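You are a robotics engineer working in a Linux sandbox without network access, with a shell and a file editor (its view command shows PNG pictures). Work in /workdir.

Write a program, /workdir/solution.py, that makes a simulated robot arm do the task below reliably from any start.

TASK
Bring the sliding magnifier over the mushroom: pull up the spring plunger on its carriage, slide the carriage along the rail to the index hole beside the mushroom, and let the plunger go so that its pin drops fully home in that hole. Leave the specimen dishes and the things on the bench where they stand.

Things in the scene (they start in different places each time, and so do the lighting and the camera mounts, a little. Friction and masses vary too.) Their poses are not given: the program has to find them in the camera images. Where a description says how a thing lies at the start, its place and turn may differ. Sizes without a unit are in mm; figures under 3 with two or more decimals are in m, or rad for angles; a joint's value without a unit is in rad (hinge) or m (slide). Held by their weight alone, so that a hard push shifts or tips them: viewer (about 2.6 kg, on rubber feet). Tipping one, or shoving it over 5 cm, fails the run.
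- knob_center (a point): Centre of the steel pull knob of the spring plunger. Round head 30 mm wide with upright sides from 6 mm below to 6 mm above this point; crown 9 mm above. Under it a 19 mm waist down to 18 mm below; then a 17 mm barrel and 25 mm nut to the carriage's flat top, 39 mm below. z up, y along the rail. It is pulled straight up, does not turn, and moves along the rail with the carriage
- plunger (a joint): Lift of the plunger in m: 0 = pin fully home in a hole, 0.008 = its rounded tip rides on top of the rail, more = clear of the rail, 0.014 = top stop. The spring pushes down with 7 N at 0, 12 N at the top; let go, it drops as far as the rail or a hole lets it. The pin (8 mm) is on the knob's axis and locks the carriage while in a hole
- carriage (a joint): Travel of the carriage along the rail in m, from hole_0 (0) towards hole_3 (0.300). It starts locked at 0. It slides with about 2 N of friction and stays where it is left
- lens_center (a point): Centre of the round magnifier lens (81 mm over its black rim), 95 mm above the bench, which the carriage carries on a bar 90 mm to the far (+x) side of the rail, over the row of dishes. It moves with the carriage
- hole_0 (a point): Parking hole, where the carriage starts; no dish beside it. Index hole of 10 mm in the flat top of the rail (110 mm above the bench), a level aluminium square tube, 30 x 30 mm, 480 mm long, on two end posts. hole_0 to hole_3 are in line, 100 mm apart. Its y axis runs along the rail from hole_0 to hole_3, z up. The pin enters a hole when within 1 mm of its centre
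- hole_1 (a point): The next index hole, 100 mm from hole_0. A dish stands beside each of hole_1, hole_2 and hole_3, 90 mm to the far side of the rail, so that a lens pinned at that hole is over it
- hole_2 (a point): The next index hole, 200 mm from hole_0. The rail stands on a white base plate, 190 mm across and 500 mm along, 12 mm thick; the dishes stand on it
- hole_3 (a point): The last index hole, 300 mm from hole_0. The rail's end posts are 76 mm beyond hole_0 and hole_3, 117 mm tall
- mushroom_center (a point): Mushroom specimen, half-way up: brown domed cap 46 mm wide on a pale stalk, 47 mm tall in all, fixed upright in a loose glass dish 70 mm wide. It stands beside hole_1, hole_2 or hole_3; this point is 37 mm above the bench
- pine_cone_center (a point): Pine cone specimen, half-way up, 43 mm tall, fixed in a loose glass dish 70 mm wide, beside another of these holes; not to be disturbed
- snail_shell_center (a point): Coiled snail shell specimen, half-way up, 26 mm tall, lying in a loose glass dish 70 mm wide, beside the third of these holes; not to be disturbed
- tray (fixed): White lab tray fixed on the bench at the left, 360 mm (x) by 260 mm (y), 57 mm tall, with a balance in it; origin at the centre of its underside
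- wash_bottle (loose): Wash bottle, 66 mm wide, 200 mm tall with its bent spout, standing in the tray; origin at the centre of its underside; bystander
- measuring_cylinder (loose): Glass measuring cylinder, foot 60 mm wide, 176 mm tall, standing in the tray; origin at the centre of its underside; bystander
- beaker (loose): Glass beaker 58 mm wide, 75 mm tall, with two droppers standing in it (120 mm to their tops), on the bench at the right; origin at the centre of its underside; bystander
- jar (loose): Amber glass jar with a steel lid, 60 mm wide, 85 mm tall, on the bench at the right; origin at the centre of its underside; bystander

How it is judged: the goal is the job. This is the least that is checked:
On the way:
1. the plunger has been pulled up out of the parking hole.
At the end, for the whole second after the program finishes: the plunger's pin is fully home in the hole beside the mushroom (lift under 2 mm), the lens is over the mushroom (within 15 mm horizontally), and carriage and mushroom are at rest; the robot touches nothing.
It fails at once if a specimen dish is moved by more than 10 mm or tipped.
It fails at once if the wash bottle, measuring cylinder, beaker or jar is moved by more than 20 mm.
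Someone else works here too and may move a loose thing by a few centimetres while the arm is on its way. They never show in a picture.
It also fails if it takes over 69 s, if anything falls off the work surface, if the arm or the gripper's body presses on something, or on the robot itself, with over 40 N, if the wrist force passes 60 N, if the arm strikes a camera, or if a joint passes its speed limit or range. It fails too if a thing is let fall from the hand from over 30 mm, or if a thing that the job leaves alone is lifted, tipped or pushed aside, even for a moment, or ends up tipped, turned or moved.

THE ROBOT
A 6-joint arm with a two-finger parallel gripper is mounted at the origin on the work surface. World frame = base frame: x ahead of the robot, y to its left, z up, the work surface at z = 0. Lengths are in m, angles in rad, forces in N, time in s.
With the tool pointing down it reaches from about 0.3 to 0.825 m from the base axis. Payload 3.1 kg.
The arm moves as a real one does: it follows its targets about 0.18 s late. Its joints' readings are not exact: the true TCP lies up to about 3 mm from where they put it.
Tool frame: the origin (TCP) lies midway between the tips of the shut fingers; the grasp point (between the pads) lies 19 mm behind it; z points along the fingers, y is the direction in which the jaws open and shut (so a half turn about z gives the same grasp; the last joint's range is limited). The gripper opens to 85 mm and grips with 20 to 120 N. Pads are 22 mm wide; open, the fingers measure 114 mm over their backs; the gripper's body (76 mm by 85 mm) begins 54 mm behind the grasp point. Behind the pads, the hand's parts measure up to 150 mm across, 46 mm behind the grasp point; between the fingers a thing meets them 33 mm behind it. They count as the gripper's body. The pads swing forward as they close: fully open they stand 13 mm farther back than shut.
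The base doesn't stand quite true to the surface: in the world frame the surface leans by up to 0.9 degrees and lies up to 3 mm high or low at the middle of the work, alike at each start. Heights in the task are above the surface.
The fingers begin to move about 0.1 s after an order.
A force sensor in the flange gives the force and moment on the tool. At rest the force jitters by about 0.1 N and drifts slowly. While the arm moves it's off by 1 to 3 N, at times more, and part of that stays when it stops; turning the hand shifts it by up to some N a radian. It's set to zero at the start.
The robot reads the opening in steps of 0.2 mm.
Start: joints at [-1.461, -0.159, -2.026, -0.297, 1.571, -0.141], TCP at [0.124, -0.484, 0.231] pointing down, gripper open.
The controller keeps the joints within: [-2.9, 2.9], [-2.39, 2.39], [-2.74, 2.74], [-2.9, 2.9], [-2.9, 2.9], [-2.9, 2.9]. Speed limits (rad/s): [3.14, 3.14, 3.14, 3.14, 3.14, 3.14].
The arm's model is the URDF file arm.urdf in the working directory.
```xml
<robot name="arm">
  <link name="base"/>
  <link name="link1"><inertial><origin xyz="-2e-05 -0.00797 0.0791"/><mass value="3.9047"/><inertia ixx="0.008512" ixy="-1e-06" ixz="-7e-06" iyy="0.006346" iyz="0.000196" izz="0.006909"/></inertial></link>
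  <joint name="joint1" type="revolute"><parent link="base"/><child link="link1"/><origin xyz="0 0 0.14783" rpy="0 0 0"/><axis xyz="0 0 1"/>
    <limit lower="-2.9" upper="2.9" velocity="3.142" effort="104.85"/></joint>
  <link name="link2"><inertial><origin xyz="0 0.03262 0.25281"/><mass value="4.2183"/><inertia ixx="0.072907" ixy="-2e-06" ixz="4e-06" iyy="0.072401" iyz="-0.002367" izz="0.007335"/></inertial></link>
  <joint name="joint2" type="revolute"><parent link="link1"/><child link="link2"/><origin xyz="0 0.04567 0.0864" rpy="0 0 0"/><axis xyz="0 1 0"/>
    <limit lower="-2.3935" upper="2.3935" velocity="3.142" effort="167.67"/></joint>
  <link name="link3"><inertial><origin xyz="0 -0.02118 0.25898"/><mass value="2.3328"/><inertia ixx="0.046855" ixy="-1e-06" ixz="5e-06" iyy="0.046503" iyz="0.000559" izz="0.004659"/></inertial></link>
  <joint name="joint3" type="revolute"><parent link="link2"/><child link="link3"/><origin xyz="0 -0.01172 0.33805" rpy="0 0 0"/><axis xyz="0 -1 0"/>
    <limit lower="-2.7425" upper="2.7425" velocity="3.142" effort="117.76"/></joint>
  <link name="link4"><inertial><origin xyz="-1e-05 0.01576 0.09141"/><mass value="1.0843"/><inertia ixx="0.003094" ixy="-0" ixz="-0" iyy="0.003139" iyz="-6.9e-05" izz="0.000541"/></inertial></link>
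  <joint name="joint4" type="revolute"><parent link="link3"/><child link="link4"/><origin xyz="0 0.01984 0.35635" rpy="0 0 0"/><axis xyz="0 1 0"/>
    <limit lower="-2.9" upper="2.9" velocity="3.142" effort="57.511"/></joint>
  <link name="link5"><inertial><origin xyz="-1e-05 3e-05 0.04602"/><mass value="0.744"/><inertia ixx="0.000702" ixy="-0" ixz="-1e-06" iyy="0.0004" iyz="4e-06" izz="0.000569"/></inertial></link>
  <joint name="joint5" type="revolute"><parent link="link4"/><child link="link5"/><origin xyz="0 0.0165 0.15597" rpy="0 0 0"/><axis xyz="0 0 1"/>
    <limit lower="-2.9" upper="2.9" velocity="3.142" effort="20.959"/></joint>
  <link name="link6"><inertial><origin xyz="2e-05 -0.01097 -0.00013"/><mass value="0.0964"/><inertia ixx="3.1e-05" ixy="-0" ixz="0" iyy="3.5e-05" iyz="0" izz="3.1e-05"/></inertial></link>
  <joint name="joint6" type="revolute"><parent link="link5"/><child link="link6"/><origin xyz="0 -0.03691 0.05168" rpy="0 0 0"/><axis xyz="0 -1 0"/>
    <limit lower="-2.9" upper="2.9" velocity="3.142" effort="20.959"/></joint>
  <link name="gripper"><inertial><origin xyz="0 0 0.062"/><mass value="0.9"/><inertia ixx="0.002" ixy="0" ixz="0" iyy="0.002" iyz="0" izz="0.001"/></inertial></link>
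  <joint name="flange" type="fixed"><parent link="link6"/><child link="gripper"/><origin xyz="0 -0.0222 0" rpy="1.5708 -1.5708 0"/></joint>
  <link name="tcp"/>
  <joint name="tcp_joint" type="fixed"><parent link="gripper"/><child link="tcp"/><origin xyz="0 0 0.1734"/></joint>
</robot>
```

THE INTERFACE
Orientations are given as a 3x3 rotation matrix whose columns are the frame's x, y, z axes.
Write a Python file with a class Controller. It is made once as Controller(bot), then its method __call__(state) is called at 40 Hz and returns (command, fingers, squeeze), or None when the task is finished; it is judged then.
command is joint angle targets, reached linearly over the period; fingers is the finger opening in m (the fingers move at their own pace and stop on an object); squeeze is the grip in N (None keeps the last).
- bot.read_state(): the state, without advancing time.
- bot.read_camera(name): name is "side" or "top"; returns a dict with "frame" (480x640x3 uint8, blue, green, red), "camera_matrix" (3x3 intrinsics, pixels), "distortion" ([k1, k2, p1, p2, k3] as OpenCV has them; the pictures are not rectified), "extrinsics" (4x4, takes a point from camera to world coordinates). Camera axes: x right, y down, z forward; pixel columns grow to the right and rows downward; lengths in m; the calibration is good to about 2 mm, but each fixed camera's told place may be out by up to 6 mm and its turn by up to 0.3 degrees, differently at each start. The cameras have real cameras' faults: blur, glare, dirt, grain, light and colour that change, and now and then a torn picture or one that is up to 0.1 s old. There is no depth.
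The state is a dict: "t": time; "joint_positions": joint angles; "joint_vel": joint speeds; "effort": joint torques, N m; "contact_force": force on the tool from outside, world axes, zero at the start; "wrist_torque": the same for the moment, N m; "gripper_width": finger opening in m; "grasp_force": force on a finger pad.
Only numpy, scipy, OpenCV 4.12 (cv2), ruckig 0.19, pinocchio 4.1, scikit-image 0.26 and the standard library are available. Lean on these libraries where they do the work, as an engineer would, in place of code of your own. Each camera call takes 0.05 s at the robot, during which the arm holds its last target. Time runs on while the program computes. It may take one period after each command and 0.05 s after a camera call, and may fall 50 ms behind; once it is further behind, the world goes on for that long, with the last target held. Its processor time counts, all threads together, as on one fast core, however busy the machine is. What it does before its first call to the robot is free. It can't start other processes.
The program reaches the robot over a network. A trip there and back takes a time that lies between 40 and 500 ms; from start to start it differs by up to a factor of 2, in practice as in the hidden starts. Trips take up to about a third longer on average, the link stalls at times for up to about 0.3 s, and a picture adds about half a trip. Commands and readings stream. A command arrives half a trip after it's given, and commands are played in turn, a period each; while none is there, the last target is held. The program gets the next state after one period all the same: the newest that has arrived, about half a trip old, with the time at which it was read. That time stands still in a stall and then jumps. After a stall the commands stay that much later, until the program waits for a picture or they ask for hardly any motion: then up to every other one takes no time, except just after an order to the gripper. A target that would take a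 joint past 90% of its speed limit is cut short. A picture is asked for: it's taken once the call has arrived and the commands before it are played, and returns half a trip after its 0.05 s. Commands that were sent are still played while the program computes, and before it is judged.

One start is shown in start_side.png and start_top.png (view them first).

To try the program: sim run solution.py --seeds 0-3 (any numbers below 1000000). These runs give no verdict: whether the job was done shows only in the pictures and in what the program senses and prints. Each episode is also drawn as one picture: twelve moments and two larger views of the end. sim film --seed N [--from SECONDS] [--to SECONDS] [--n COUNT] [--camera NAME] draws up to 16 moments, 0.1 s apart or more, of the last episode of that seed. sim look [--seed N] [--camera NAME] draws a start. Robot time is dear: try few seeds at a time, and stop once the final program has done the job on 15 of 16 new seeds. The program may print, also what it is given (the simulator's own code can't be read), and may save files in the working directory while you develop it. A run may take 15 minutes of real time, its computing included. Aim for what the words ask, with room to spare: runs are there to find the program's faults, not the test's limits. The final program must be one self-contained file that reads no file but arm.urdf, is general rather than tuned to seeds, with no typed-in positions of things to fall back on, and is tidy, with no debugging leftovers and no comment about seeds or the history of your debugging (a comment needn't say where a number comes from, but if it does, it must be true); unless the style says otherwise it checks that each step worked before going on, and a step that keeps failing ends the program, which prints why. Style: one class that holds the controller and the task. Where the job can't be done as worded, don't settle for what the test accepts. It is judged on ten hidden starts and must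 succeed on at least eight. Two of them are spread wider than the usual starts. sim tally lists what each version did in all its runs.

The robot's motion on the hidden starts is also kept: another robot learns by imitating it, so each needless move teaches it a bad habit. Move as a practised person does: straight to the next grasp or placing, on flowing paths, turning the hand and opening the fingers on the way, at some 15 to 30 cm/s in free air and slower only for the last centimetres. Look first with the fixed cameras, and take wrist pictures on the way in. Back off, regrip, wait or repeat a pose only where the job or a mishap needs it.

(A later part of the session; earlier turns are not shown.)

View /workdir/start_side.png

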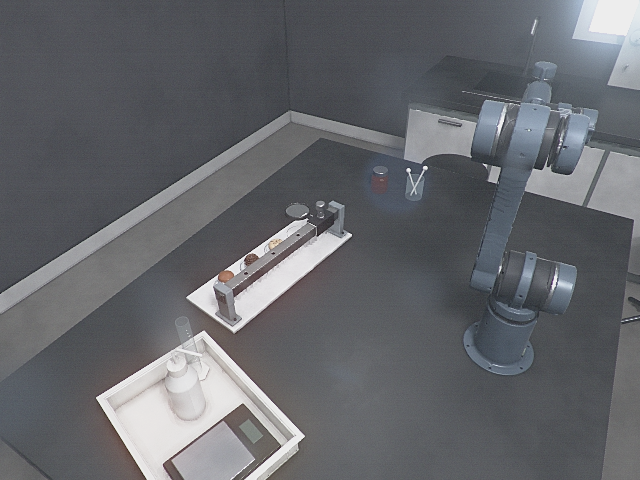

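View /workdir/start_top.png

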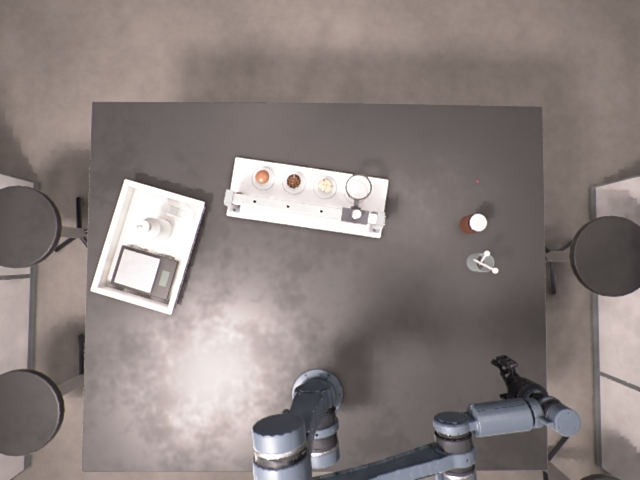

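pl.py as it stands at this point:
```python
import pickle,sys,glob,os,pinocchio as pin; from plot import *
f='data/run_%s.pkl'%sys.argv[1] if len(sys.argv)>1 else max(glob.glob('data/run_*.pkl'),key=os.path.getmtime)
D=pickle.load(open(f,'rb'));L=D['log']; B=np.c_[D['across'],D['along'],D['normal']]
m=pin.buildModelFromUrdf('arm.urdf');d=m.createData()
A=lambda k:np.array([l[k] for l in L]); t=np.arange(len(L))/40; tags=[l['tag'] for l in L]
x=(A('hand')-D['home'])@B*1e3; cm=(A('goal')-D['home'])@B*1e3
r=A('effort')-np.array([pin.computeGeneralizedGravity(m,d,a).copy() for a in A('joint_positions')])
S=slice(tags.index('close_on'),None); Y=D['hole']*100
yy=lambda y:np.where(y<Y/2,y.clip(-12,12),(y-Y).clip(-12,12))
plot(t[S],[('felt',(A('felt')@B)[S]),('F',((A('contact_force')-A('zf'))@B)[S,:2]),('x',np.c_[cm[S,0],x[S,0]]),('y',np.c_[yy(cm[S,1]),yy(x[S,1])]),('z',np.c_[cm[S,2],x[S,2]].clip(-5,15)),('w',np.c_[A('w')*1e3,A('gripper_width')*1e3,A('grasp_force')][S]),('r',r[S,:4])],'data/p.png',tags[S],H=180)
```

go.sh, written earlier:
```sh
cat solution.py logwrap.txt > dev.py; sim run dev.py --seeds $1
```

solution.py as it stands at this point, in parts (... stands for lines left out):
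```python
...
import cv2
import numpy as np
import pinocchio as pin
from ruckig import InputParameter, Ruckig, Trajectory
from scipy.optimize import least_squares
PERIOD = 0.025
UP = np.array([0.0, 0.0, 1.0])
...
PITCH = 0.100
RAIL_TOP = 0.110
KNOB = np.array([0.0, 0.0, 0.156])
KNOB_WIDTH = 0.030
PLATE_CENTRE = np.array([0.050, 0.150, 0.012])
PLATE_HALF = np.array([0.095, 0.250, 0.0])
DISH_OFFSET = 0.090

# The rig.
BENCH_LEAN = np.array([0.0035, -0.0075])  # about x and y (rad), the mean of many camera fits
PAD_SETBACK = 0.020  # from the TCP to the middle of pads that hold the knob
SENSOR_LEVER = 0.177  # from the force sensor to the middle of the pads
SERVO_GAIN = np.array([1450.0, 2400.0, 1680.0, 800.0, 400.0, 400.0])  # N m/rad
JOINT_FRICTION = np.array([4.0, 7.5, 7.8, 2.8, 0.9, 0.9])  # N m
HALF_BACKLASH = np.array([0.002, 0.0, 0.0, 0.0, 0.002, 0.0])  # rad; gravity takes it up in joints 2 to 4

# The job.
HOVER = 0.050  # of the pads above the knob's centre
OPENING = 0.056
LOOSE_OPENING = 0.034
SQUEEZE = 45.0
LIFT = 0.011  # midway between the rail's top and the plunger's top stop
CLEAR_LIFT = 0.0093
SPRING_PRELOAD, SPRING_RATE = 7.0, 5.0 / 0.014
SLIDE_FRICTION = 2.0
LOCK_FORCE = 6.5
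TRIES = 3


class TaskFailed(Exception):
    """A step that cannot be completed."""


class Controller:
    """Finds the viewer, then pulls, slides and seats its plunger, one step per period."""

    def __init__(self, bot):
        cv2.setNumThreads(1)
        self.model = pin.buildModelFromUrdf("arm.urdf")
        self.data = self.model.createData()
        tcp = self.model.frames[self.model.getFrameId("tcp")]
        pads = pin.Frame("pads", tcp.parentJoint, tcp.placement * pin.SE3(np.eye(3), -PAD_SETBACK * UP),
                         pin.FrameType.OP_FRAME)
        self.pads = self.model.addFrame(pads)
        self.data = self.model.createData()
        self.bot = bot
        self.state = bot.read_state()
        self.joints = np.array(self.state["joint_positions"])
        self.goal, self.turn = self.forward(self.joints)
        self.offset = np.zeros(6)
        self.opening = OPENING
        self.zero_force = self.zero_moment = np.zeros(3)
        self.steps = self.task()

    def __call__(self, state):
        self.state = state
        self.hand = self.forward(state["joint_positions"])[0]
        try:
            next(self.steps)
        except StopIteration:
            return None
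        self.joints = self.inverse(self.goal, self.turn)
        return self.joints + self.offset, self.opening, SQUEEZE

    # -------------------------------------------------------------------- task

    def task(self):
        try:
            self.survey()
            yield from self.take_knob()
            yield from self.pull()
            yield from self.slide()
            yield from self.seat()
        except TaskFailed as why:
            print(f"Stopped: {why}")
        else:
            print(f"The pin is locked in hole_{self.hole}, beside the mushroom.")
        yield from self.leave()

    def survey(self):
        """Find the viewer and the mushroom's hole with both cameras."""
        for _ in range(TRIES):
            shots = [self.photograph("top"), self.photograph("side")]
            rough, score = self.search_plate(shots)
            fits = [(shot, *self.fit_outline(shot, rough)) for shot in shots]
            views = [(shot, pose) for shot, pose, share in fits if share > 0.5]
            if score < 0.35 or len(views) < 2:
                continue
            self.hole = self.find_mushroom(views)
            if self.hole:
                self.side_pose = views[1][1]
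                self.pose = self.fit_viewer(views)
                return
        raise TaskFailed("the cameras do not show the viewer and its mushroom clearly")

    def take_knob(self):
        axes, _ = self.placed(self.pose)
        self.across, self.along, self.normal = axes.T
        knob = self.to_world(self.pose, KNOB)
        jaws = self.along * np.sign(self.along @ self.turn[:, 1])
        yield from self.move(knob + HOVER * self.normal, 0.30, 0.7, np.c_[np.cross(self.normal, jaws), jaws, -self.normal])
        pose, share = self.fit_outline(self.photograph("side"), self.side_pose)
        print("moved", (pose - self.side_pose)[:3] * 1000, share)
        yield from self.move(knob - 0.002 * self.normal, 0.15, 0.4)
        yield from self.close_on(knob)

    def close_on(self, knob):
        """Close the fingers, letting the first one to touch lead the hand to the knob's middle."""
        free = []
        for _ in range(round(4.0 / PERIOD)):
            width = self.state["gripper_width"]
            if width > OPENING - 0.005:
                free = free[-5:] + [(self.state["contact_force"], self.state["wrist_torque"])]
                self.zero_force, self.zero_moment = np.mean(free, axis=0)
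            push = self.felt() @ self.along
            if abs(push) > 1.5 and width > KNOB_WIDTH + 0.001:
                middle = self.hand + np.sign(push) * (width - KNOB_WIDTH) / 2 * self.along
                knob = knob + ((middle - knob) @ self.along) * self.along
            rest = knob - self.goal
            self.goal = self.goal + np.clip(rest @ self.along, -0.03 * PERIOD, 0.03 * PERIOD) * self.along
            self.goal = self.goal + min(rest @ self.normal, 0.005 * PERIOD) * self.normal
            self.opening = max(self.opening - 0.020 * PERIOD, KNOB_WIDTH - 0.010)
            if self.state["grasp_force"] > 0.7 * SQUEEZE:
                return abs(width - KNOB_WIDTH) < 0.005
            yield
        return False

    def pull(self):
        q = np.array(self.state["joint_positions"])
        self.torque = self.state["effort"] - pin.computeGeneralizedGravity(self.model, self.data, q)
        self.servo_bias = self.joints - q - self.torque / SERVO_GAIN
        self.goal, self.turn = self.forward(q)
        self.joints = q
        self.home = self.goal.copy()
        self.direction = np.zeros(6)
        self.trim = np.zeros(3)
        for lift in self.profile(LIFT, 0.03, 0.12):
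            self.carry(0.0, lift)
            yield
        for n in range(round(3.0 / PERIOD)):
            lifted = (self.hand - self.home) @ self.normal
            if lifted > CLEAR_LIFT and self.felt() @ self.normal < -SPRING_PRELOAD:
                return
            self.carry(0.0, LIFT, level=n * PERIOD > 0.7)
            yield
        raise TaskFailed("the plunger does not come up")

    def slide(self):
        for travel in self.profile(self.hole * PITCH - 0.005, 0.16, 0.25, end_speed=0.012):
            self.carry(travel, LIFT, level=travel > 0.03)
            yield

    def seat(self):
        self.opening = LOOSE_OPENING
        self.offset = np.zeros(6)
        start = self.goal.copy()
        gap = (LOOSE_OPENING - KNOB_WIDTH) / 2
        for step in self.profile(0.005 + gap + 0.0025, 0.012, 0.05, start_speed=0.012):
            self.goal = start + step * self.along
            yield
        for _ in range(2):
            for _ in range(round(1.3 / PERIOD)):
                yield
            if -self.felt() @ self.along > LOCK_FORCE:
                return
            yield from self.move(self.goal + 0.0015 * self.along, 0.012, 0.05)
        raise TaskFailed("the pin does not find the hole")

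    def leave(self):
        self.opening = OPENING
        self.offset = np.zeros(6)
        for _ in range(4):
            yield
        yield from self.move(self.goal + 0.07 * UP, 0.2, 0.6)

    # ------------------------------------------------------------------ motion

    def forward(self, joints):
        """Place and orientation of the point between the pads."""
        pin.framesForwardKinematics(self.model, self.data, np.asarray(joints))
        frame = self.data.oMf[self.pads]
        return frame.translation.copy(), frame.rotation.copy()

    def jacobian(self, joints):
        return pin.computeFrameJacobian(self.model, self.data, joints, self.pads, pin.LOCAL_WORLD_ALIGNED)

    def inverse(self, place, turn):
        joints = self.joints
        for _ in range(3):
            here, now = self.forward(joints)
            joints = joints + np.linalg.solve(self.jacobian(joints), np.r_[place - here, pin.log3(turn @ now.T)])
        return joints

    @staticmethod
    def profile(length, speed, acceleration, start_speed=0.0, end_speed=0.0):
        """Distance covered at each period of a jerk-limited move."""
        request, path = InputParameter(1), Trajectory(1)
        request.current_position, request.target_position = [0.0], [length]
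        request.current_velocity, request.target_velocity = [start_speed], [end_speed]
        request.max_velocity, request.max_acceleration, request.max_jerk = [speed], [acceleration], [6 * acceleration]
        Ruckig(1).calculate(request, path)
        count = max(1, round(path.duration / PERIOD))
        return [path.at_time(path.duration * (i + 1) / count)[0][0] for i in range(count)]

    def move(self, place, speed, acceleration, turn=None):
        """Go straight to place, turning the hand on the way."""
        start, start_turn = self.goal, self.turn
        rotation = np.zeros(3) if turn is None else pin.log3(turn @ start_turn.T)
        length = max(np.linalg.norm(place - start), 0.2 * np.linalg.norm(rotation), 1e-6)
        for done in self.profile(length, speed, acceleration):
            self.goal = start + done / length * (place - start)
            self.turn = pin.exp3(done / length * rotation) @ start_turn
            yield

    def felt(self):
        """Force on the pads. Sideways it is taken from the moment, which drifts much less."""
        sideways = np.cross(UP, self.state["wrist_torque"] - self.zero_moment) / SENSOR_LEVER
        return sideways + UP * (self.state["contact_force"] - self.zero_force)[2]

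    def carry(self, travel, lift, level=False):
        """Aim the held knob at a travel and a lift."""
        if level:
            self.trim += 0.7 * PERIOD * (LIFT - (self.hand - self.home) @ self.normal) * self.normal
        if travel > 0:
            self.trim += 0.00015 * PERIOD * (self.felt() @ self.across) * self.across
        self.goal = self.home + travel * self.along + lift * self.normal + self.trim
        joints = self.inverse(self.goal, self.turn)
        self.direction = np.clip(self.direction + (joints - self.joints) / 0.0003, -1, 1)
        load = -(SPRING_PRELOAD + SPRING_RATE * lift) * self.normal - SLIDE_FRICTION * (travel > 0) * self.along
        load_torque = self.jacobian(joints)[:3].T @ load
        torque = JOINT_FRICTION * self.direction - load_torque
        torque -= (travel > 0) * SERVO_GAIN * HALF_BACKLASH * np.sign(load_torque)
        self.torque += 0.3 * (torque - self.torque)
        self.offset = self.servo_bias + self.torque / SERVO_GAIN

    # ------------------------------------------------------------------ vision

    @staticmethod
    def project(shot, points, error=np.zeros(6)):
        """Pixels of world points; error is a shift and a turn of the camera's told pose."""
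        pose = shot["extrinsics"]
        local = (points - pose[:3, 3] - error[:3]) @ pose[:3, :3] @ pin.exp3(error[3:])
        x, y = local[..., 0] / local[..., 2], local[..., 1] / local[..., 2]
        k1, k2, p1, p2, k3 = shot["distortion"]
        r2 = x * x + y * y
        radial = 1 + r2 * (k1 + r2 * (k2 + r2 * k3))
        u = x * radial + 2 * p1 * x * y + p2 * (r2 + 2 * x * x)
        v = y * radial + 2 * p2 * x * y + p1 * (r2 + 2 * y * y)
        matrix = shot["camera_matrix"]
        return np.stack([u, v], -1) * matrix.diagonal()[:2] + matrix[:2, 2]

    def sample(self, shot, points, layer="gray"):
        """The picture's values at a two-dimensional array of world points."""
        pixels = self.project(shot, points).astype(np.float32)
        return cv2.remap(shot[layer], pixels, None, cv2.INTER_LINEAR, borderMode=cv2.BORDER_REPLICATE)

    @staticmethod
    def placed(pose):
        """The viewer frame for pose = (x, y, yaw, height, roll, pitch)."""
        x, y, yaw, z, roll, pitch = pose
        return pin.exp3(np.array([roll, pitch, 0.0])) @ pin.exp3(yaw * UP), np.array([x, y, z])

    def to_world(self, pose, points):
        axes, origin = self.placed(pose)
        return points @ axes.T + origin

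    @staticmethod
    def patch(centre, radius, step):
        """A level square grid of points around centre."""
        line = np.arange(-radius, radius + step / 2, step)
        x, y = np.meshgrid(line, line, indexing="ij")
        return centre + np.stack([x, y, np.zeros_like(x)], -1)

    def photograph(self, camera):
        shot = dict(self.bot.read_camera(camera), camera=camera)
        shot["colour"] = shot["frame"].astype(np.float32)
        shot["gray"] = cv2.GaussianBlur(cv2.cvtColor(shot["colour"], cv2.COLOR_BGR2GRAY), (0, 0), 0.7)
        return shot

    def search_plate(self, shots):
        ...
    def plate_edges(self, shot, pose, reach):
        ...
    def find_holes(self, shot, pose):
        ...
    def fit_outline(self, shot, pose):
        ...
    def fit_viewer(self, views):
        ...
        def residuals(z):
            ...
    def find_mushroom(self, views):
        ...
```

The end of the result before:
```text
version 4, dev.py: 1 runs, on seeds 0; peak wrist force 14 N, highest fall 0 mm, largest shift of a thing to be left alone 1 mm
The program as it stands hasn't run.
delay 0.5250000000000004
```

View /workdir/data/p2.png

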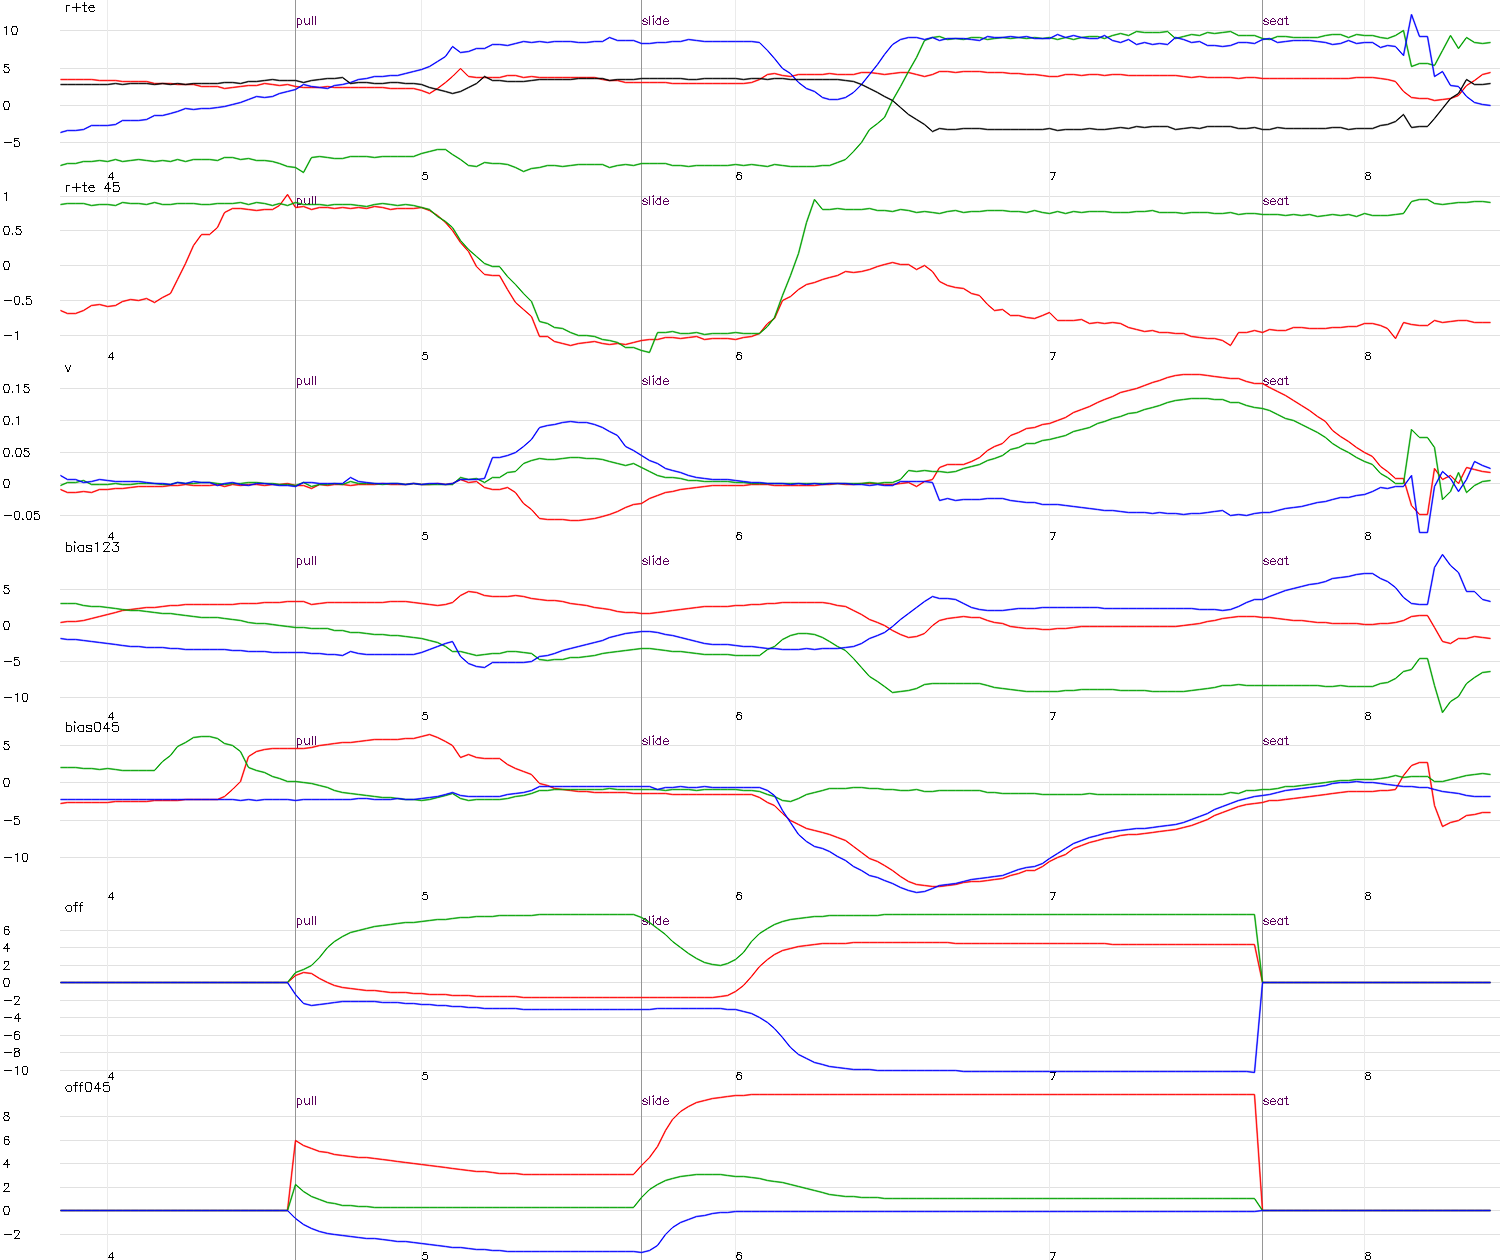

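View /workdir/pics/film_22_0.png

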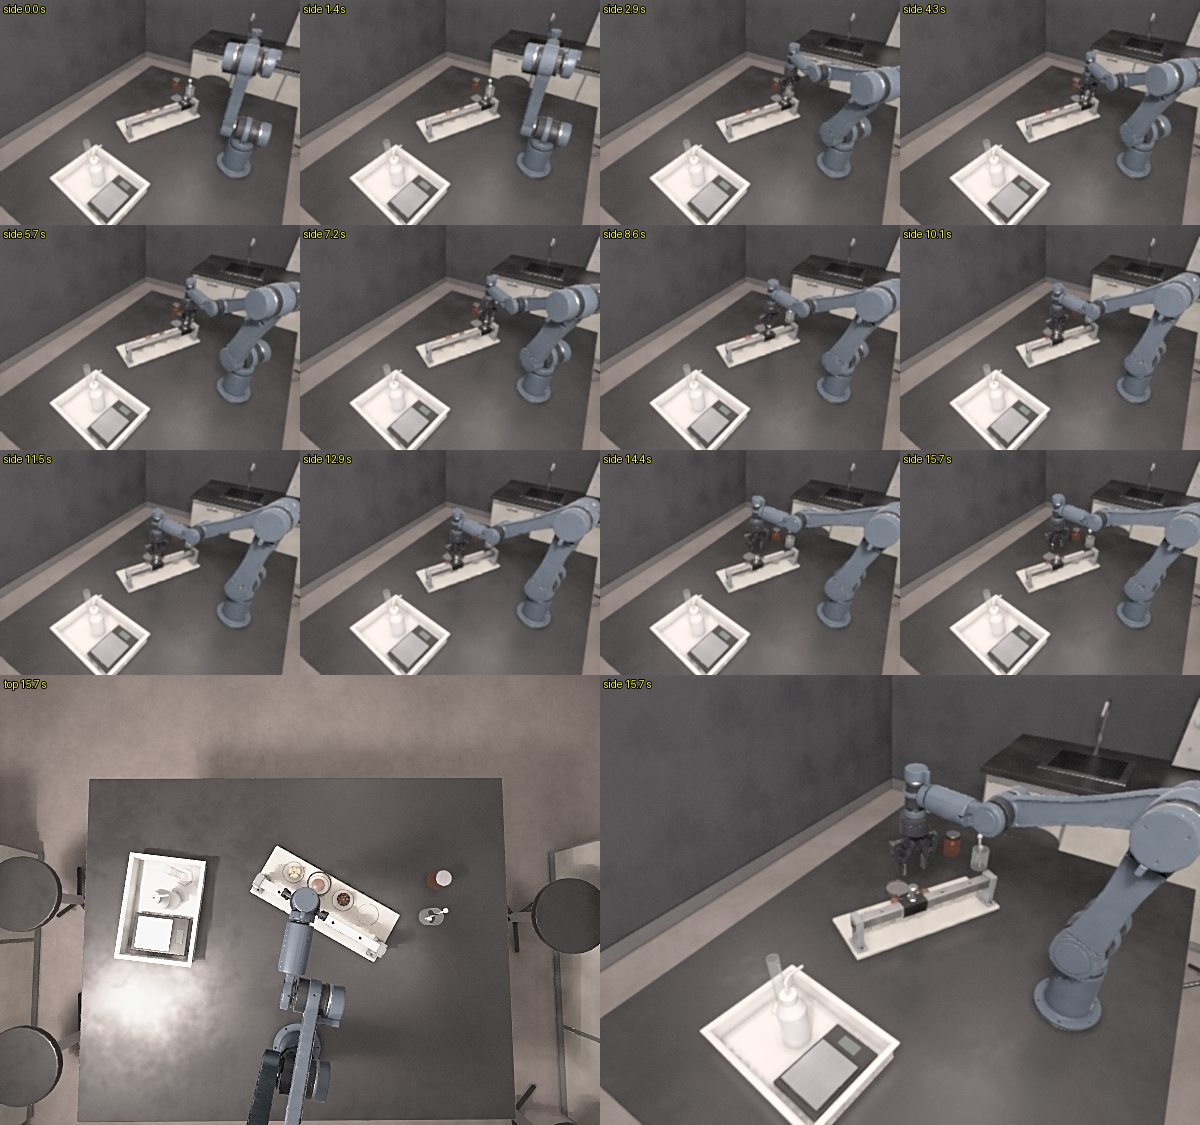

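```bash
cd /workdir; python - <<'E'
s=open('solution.py').read()
a=s.index('    def __init__'); b=s.index('    # ------------------------------------------------------------------ vision')
s=s[:a]+'''    def __init__(self, bot):
        cv2.setNumThreads(1)
        self.model = pin.buildModelFromUrdf("arm.urdf")
        tcp = self.model.frames[self.model.getFrameId("tcp")]
        placement = tcp.placement * pin.SE3(np.eye(3), -PAD_SETBACK * UP)
        self.pads = self.model.addFrame(pin.Frame("pads", tcp.parentJoint, placement, pin.FrameType.OP_FRAME))
        self.data = self.model.createData()

        self.bot = bot
        self.state = bot.read_state()
        self.joints = np.array(self.state["joint_positions"])
        self.goal, self.turn = self.forward(self.joints)
        self.hand = self.goal
        self.opening = self.state["gripper_width"]
        self.zero_force = self.zero_moment = np.zeros(3)

        self.load = np.zeros(3)  # force expected on the pads
        self.slip = np.zeros(6)  # share of its friction that each joint works against, signed
        self.torque = np.zeros(6)  # what the servos must give on top of gravity
        self.offset = np.zeros(6)  # target offset that supplies what their integrators have not

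        self.hole = None
        self.steps = self.task()

    def __call__(self, state):
        self.state = state
        self.hand = self.forward(state["joint_positions"])[0]
        try:
            next(self.steps)
        except StopIteration:
            return None
        return self.servo(), self.opening, SQUEEZE

    # -------------------------------------------------------------------- task

    def task(self):
        try:
            self.survey()
            yield from self.take_knob()
            yield from self.pull()
            yield from self.slide()
            yield from self.seat()
            print(f"The pin is locked in hole_{self.hole}, beside the mushroom.")
        except TaskFailed as why:
            print(f"Stopped: {why}.")
        if self.opening < OPENING:
            yield from self.let_go()

    def survey(self):
        """Find the viewer, and the first time also the mushroom's hole, with both cameras."""
        for _ in range(TRIES):
            shots = [self.photograph("top"), self.photograph("side")]
            rough, score = self.search_plate(shots)
            fits = [(shot, *self.fit_outline(shot, rough)) for shot in shots]
            views = [(shot, pose) for shot, pose, share in fits if share > 0.5]
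            if score < 0.35 or len(views) < 2:
                continue
            self.hole = self.hole or self.find_mushroom(views)
            if self.hole:
                self.side_pose = views[1][1]
                pose = self.fit_viewer(views)
                self.across, self.along, self.normal = self.placed(pose)[0].T
                self.knob = self.to_world(pose, KNOB)
                return
        raise TaskFailed("the cameras do not show the viewer and its mushroom clearly")

    def viewer_in_place(self):
        pose, share = self.fit_outline(self.photograph("side"), self.side_pose)
        shift = self.to_world(pose, KNOB) - self.to_world(self.side_pose, KNOB)
        print("moved", shift * 1000, share)
        return share > 0.5 and np.linalg.norm(shift) < 0.004 and abs(pose[2] - self.side_pose[2]) < 0.01

    def take_knob(self):
        """Come over the knob with the jaws along the rail, look again, go down and grip it."""
        self.opening = OPENING
        for _ in range(TRIES):
            jaws = np.copysign(1.0, self.along @ self.turn[:, 1]) * self.along
            turn = np.c_[np.cross(self.normal, jaws), jaws, -self.normal]
            yield from self.move(self.knob + HOVER * self.normal, 0.30, 0.7, turn)
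            if self.viewer_in_place():
                yield from self.move(self.knob - 0.002 * self.normal, 0.15, 0.4)
                if (yield from self.close_on_knob()):
                    return
                yield from self.let_go()
            self.survey()
        raise TaskFailed("the fingers do not get hold of the knob")

    def close_on_knob(self):
        """Close the fingers, letting the first one to touch lead the hand to the knob's middle.

        The hand rises a little meanwhile, which leaves the joints' friction set for the pull.
        """
        middle, untouched = self.knob, []
        for _ in range(round(4.0 / PERIOD)):
            width = self.state["gripper_width"]
            if width > OPENING - 0.004:
                untouched = untouched[-5:] + [(self.state["contact_force"], self.state["wrist_torque"])]
                self.zero_force, self.zero_moment = np.mean(untouched, axis=0)
            if self.state["grasp_force"] > 0.8 * SQUEEZE:
                return abs(width - KNOB_WIDTH) < 0.005
            push = self.felt() @ self.along
            if abs(push) > 1.5 and width > KNOB_WIDTH + 0.001:
                touched = self.hand + np.sign(push) * (width - KNOB_WIDTH) / 2 * self.along
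                middle = middle + ((touched - middle) @ self.along) * self.along
            rest = middle - self.goal
            self.goal = (self.goal + np.clip(rest @ self.along, -0.03 * PERIOD, 0.03 * PERIOD) * self.along
                         + min(rest @ self.normal, 0.004 * PERIOD) * self.normal)
            self.opening = max(self.opening - 0.020 * PERIOD, KNOB_WIDTH - 0.010)
            yield
        return False

    def pull(self):
        """Draw the plunger up until its pin is clear of the rail."""
        joints = np.array(self.state["joint_positions"])
        self.torque = self.servo_torque() + SERVO_GAIN * (joints - self.joints)
        self.slip = np.clip(self.torque / JOINT_FRICTION, -1, 1)
        self.joints = joints
        self.goal, self.turn = self.forward(joints)
        self.home, self.trim = self.goal, np.zeros(3)
        for lift in self.profile(LIFT, 0.03, 0.12):
            self.hold_knob(0.0, lift)
            yield
        for n in range(round(4.0 / PERIOD)):
            if self.lift() > CLEAR_LIFT and -self.felt() @ self.normal > SPRING_PRELOAD:
                return
            if n * PERIOD > 0.6:
                self.keep_level()
            self.hold_knob(0.0, LIFT)
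            yield
        raise TaskFailed("the plunger does not come up")

    def slide(self):
        """Carry the raised plunger to just short of the mushroom's hole."""
        for travel in self.profile(self.hole * PITCH - STOP_SHORT, 0.15, 0.2, end_speed=CREEP):
            if travel > 0.02:
                self.keep_level()
            self.hold_knob(travel, LIFT)
            yield

    def seat(self):
        """Let the pin down on the rail and push the knob on with one finger until it locks."""
        self.opening, self.load = LOOSE_OPENING, np.zeros(3)
        start = self.goal
        stop = STOP_SHORT + (LOOSE_OPENING - KNOB_WIDTH) / 2 + HOLE_PLAY
        for step in self.profile(stop + 0.002, CREEP, 0.05, start_speed=CREEP, end_speed=0.0015):
            self.goal = start + step * self.along
            yield
        for _ in range(round(3.0 / PERIOD)):
            if -self.felt() @ self.along > LOCK_FORCE:
                return
            self.goal = self.goal + 0.0015 * PERIOD * self.along
            yield
        raise TaskFailed("the pin does not find the hole")

    def let_go(self):
        """Open the fingers and rise clear of the knob."""
        self.opening, self.load = OPENING, np.zeros(3)
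        for _ in range(3):
            yield
        yield from self.move(self.goal + HOVER * UP, 0.2, 0.6)

    def lift(self):
        return (self.hand - self.home) @ self.normal

    def keep_level(self):
        """Trim the aim towards the wanted lift, and give way to a sideways load."""
        self.trim += 0.7 * PERIOD * (LIFT - self.lift()) * self.normal
        self.trim += 0.00015 * PERIOD * (self.felt() @ self.across) * self.across

    def hold_knob(self, travel, lift):
        """Aim the held knob at a travel and a lift, and expect the load that goes with them."""
        self.goal = self.home + travel * self.along + lift * self.normal + self.trim
        self.load = -(SPRING_PRELOAD + SPRING_RATE * lift) * self.normal - SLIDE_FRICTION * (travel > 0) * self.along

    # --------------------------------------------------------------------- arm

    def forward(self, joints):
        """Place and orientation of the point between the pads."""
        pin.framesForwardKinematics(self.model, self.data, np.asarray(joints))
        frame = self.data.oMf[self.pads]
        return frame.translation.copy(), frame.rotation.copy()

    def jacobian(self, joints):
        return pin.computeFrameJacobian(self.model, self.data, joints, self.pads, pin.LOCAL_WORLD_ALIGNED)

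    def servo(self):
        """Joint targets that put the pads at the goal in spite of joint friction and load.

        The joint servos are springs with an integrator that stops while the hand presses on
        something. Each change in the torque needed is asked for at once as a target offset,
        which is taken back at the rate at which the integrators take the torque over.
        """
        joints = self.joints
        for _ in range(3):
            place, turn = self.forward(joints)
            error = np.r_[self.goal - place, pin.log3(self.turn @ turn.T)]
            joints = joints + np.linalg.solve(self.jacobian(joints), error)
        self.slip = np.clip(self.slip + (joints - self.joints) / PRESLIDING, -1, 1)
        self.joints = joints

        needed = JOINT_FRICTION * self.slip - self.jacobian(joints)[:3].T @ self.load
        change = 0.4 * (needed - self.torque)
        self.torque = self.torque + change
        pressing = np.linalg.norm(np.maximum(self.felt(), [-np.inf, -np.inf, 0.0]))
        integrating = np.clip((INTEGRATOR_CUTOUT - pressing) / 2 + 0.5, 0, 1) if self.opening < OPENING else 1.0
        self.offset = self.offset * (1 - integrating * PERIOD / INTEGRATOR_TIME) + change / SERVO_GAIN
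        return joints + self.offset

    def servo_torque(self):
        gravity = pin.computeGeneralizedGravity(self.model, self.data, np.asarray(self.state["joint_positions"]))
        return self.state["effort"] - gravity

    def felt(self):
        """Force on the pads. Sideways it is taken from the moment, which drifts much less."""
        sideways = np.cross(UP, self.state["wrist_torque"] - self.zero_moment) / SENSOR_LEVER
        return sideways + UP * (self.state["contact_force"] - self.zero_force)[2]

    @staticmethod
    def profile(length, speed, acceleration, start_speed=0.0, end_speed=0.0):
        """Distance covered at each period of a jerk-limited move."""
        request, path = InputParameter(1), Trajectory(1)
        request.current_position, request.target_position = [0.0], [length]
        request.current_velocity, request.target_velocity = [start_speed], [end_speed]
        request.max_velocity, request.max_acceleration, request.max_jerk = [speed], [acceleration], [6 * acceleration]
        Ruckig(1).calculate(request, path)
        count = max(1, round(path.duration / PERIOD))
        return [path.at_time(path.duration * (i + 1) / count)[0][0] for i in range(count)]

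    def move(self, place, speed, acceleration, turn=None):
        """Go straight to place, turning the hand on the way."""
        start, start_turn = self.goal, self.turn
        rotation = np.zeros(3) if turn is None else pin.log3(turn @ start_turn.T)
        length = max(np.linalg.norm(place - start), 0.2 * np.linalg.norm(rotation), 1e-6)
        for done in self.profile(length, speed, acceleration):
            self.goal = start + done / length * (place - start)
            self.turn = pin.exp3(done / length * rotation) @ start_turn
            yield

'''+s[b:]
import re
s=re.sub(r'HALF_BACKLASH.*\n','''PRESLIDING = 0.0003  # joint travel over which its friction builds up (rad)
INTEGRATOR_TIME = 0.24
INTEGRATOR_CUTOUT = 4.3  # sideways or upward force on the hand (N)
''',s)
s=s.replace("LOCK_FORCE = 6.5","STOP_SHORT = 0.005\nCREEP = 0.012\nHOLE_PLAY = 0.001\nLOCK_FORCE = 6.5").replace("SLIDE_FRICTION = 2.0","SLIDE_FRICTION = 2.5").replace("[4.0, 7.5, 7.8, 2.8, 0.9, 0.9]","[4.0, 8.0, 8.0, 3.0, 0.9, 0.9]")
open('solution.py','w').write(s)
E
sed -i "s/('pose','home'/('knob','home'/; s/'task','move','wait'/'task','move'/" logwrap.txt; sed -i "s/'close_on'/'close_on_knob'/" pl.py
bash go.sh 1; python pl.py; sim tally | tail -2
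```

View /workdir/data/p.png

```text
seed 1: ran (13.15 s, 0.05 s of it while the program computed)
  peaks (forces smoothed over 0.04 s; joint_speed as a share of its limit): {'wrist_N': 20.04, 'joint_speed': 0.45}
  printed:
    moved [0.00908412 0.00491063 0.        ] 0.875
    The pin is locked in hole_1, beside the mushroom.
    log 32449
seed 1 drawn, picture: /workdir/pics/film_23_1.png
1 run
version 5, dev.py: 1 runs, on seeds 1; peak wrist force 20 N, highest fall 0 mm, largest shift of a thing to be left alone 3 mm
The program as it stands hasn't run.
```

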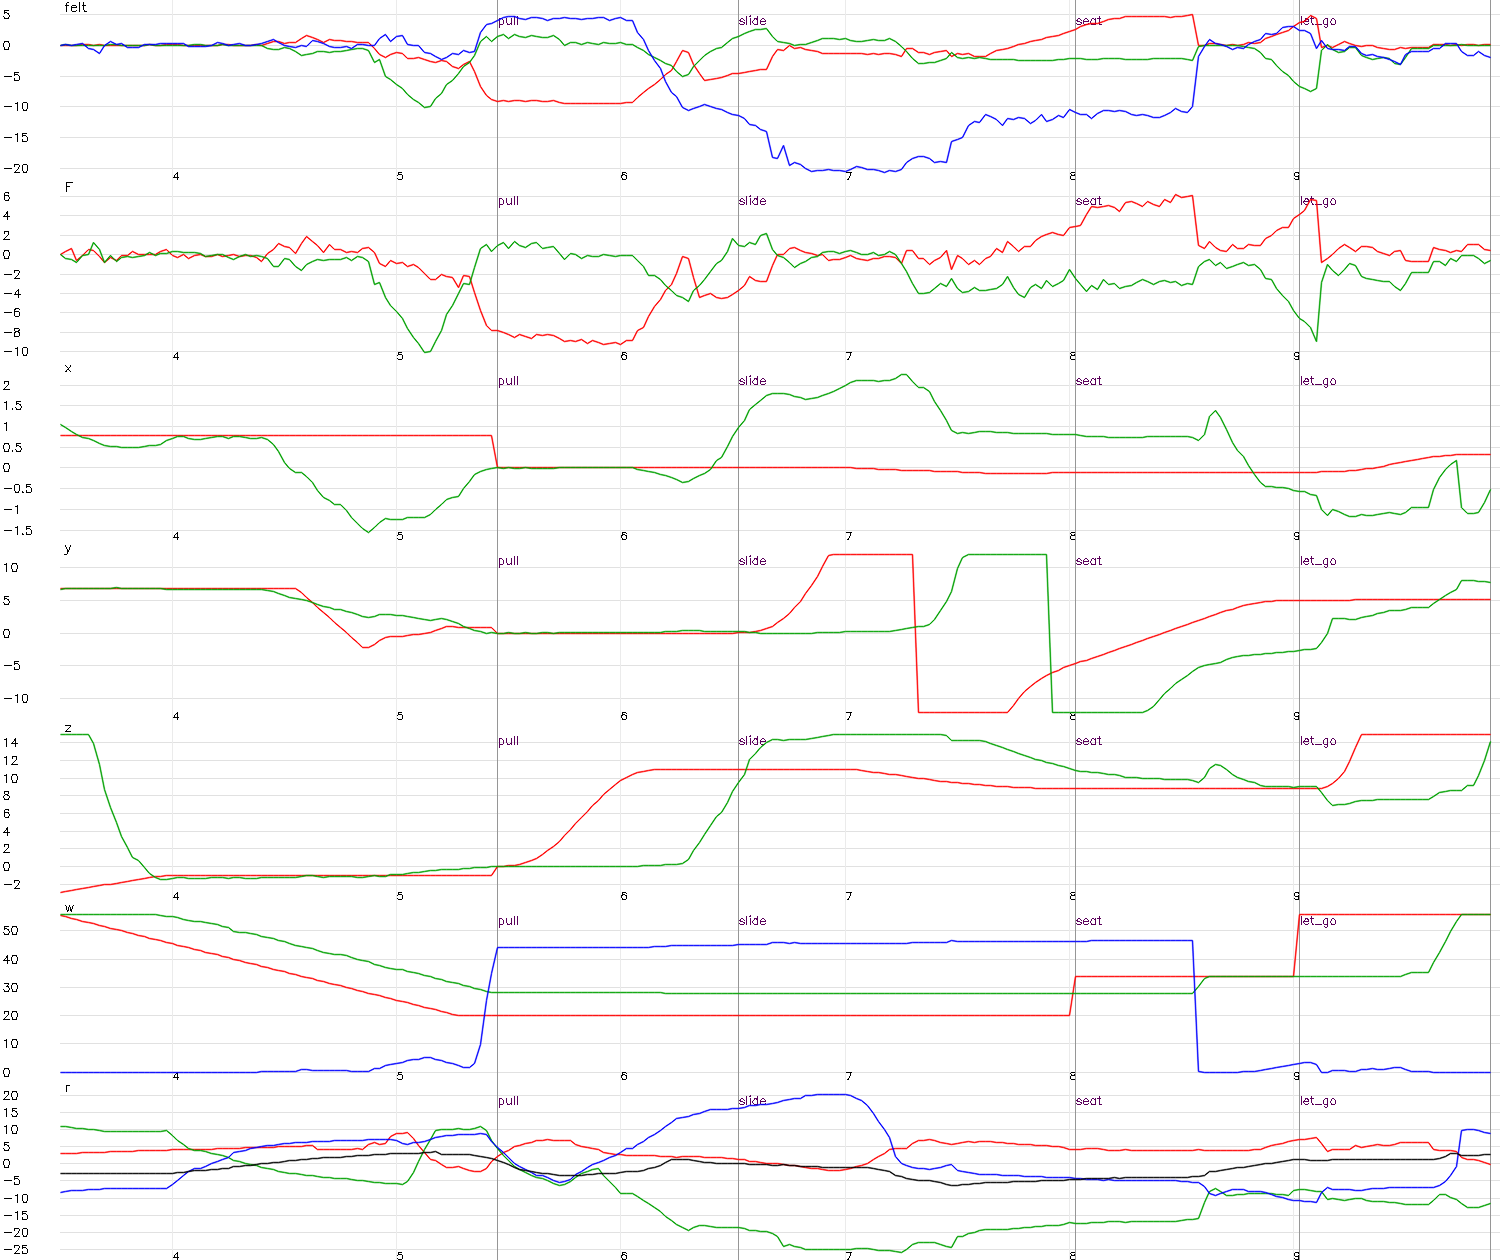

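```bash
cd /workdir; python - <<'E'
s=open('solution.py').read()
a=s.index('    def close_on_knob'); b=s.index('    # --------------------------------------------------------------------- arm')
s=s[:a]+'''    def close_on_knob(self):
        """Centre the hand on the knob by touch, then grip it; tell whether the knob is held.

        The first finger to touch shows where the knob's middle is. The hand rises slowly
        meanwhile, which leaves the friction in the joints set for the pull.
        """
        untouched, middle, shift, centred = [], None, 0.0, 0.0
        for _ in range(round(5.0 / PERIOD)):
            width = self.state["gripper_width"]
            if self.state["grasp_force"] > 0.8 * SQUEEZE:
                self.home = self.hand
                if middle is not None:
                    self.home = self.hand + (middle - self.hand @ self.along) * self.along
                return abs(width - KNOB_WIDTH) < 0.004
            if width > OPENING - 0.004 or not untouched:
                untouched = untouched[-3:] + [(self.state["contact_force"], self.state["wrist_torque"], self.hand)]
                self.zero_force, self.zero_moment, rest = np.mean(untouched, axis=0)
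            elif middle is None and self.opening >= LOOSE_OPENING:
                # A touch shows as a force, or as a drift through the joints' backlash.
                touch = self.felt() @ self.along / 1.5 + (self.hand - rest) @ self.along / 0.001
                if abs(touch) > 1:
                    middle = self.hand @ self.along + np.sign(touch) * (width - KNOB_WIDTH) / 2
                    shift = middle - self.goal @ self.along - np.sign(touch) * HOLE_PLAY / 2
                    print("touch", shift, width)
            step = np.clip(shift, -0.03 * PERIOD, 0.03 * PERIOD)
            shift -= step
            centred = 0.0 if step else centred + PERIOD
            if self.opening >= LOOSE_OPENING:
                self.goal = self.goal + step * self.along + 0.002 * PERIOD * self.normal
                if not step:
                    self.opening = max(self.opening - 0.018 * PERIOD, LOOSE_OPENING)
                if self.opening == LOOSE_OPENING and centred > 0.4 and (middle is not None or width < LOOSE_OPENING + 0.001):
                    self.opening = KNOB_WIDTH - 0.010
            yield
        return False

    def pull(self):
        """Draw the plunger up until its pin is clear of the rail."""
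        self.origin, self.trim = self.goal, np.zeros(3)
        off_centre = (self.hand - self.goal) @ self.along
        for lift in self.profile(LIFT, 0.03, 0.12):
            self.trim = off_centre * lift / LIFT * self.along
            self.hold_knob(0.0, lift)
            yield
        for n in range(round(4.0 / PERIOD)):
            if self.lift() > CLEAR_LIFT and self.tension() > SPRING_PRELOAD:
                return
            if n * PERIOD > REACTION_TIME:
                self.keep_level()
            self.hold_knob(0.0, LIFT)
            yield
        raise TaskFailed("the plunger does not come up")

    def slide(self, travel):
        """Carry the raised plunger along the rail until the joints show it at the given travel."""
        start = (self.goal - self.home) @ self.along
        self.trim -= (self.trim @ self.along) * self.along
        self.origin = self.origin + ((self.home - self.origin) @ self.along) * self.along
        self.carrying = True
        sense = np.sign(travel - start)
        for done in self.profile(abs(travel - start), 0.15, 0.2):
            if abs(self.felt() @ self.along) > JAM_FORCE:
                self.goal = self.hand
                raise TaskFailed("the carriage does not slide")
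            if done > 0.02:
                self.keep_level()
            self.hold_knob(start + sense * done, LIFT, sense)
            yield
        for n in range(round(5.0 / PERIOD)):
            miss = travel - (self.hand - self.home) @ self.along
            if abs(miss) < HOLE_PLAY and self.hand_speed() < 0.006:
                return
            if n * PERIOD > REACTION_TIME:
                self.trim += 0.9 * PERIOD * miss * self.along
            self.keep_level()
            self.hold_knob(travel, LIFT, sense)
            yield
        raise TaskFailed("the carriage does not come to rest at the hole")

    def lower(self, travel):
        """Let the held plunger down; tell whether its pin goes into a hole."""
        lifts = LIFT - np.array(self.profile(LIFT - SEATED_LIFT / 2, 0.025, 0.12))
        for n in range(round(4.0 / PERIOD)):
            if self.lift() < SEATED_LIFT:
                return True
            if n * PERIOD > len(lifts) * PERIOD + REACTION_TIME:
                if self.tension() < SPRING_PRELOAD / 2:
                    break
                self.trim -= 0.004 * PERIOD * self.normal
            self.hold_knob(travel, lifts[min(n, len(lifts) - 1)])
            yield
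        return False

    def seat(self):
        """Bring the pin over the mushroom's hole and into it, trying to either side if it misses."""
        for beside in (0, 1, -1, 2, -2):
            travel = self.hole * PITCH + 1.6 * HOLE_PLAY * beside + TESTOFF
            yield from self.slide(travel)
            if (yield from self.lower(travel)):
                return
            yield from self.pull()
        raise TaskFailed("the pin does not find the hole")

    def let_go(self):
        """Open the fingers and rise clear of the knob."""
        self.opening, self.load, self.carrying = OPENING, np.zeros(3), False
        for _ in range(3):
            yield
        yield from self.move(self.goal + HOVER * UP, 0.2, 0.6)

    def lift(self):
        return (self.hand - self.home) @ self.normal

    def tension(self):
        return -self.felt() @ self.normal

    def hand_speed(self):
        return np.linalg.norm(self.jacobian(np.asarray(self.state["joint_positions"]))[:3] @ self.state["joint_vel"])

    def keep_level(self):
        """Trim the aim towards the wanted lift, and give way to a sideways load."""
        self.trim += 0.7 * PERIOD * (LIFT - self.lift()) * self.normal
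        self.trim += 0.00015 * PERIOD * (self.felt() @ self.across) * self.across

    def hold_knob(self, travel, lift, sense=0.0):
        """Aim the held knob at a travel and a lift, and expect the load that goes with them."""
        self.goal = self.origin + travel * self.along + lift * self.normal + self.trim
        self.load = -(SPRING_PRELOAD + SPRING_RATE * lift) * self.normal - SLIDE_FRICTION * sense * self.along

'''+s[b:]
s=s.replace("            yield from self.slide()\n","")
s=s.replace('''        pressing = np.linalg.norm(np.maximum(self.felt(), [-np.inf, -np.inf, 0.0]))
        integrating = np.clip((INTEGRATOR_CUTOUT - pressing) / 2 + 0.5, 0, 1) if self.opening < OPENING else 1.0
''','''        pressing = np.linalg.norm(self.felt()[:2]) if self.carrying else 0.0
        integrating = np.clip((INTEGRATOR_CUTOUT - pressing) / 2 + 0.5, 0, 1)
''')
s=s.replace("        self.hole = None\n","        self.carrying = False\n        self.hole = None\n")
s=s.replace("STOP_SHORT = 0.005\nCREEP = 0.012\n","SEATED_LIFT = 0.004\nREACTION_TIME = 0.65\nTESTOFF = 0.0\n").replace("LOCK_FORCE = 6.5","JAM_FORCE = 12.0").replace("LOOSE_OPENING = 0.034","LOOSE_OPENING = 0.033")
s=s.replace("self.knob - 0.002 * self.normal","self.knob - 0.003 * self.normal")
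open('solution.py','w').write(s)
E
bash go.sh 1; python pl.py; sim tally | tail -2
```

View /workdir/data/p.png

```text
seed 1: ran (15.02 s, 0.05 s of it while the program computed)
  peaks (forces smoothed over 0.04 s; joint_speed as a share of its limit): {'wrist_N': 12.67, 'joint_speed': 0.45}
  printed:
    moved [0.00908412 0.00491063 0.        ] 0.875
    touch -0.008647023161213518 0.046125
    The pin is locked in hole_1, beside the mushroom.
    log 32449
seed 1 drawn, picture: /workdir/pics/film_24_1.png
1 run
version 6, dev.py: 1 runs, on seeds 1; peak wrist force 13 N, highest fall 0 mm, largest shift of a thing to be left alone 1 mm
The program as it stands hasn't run.
```

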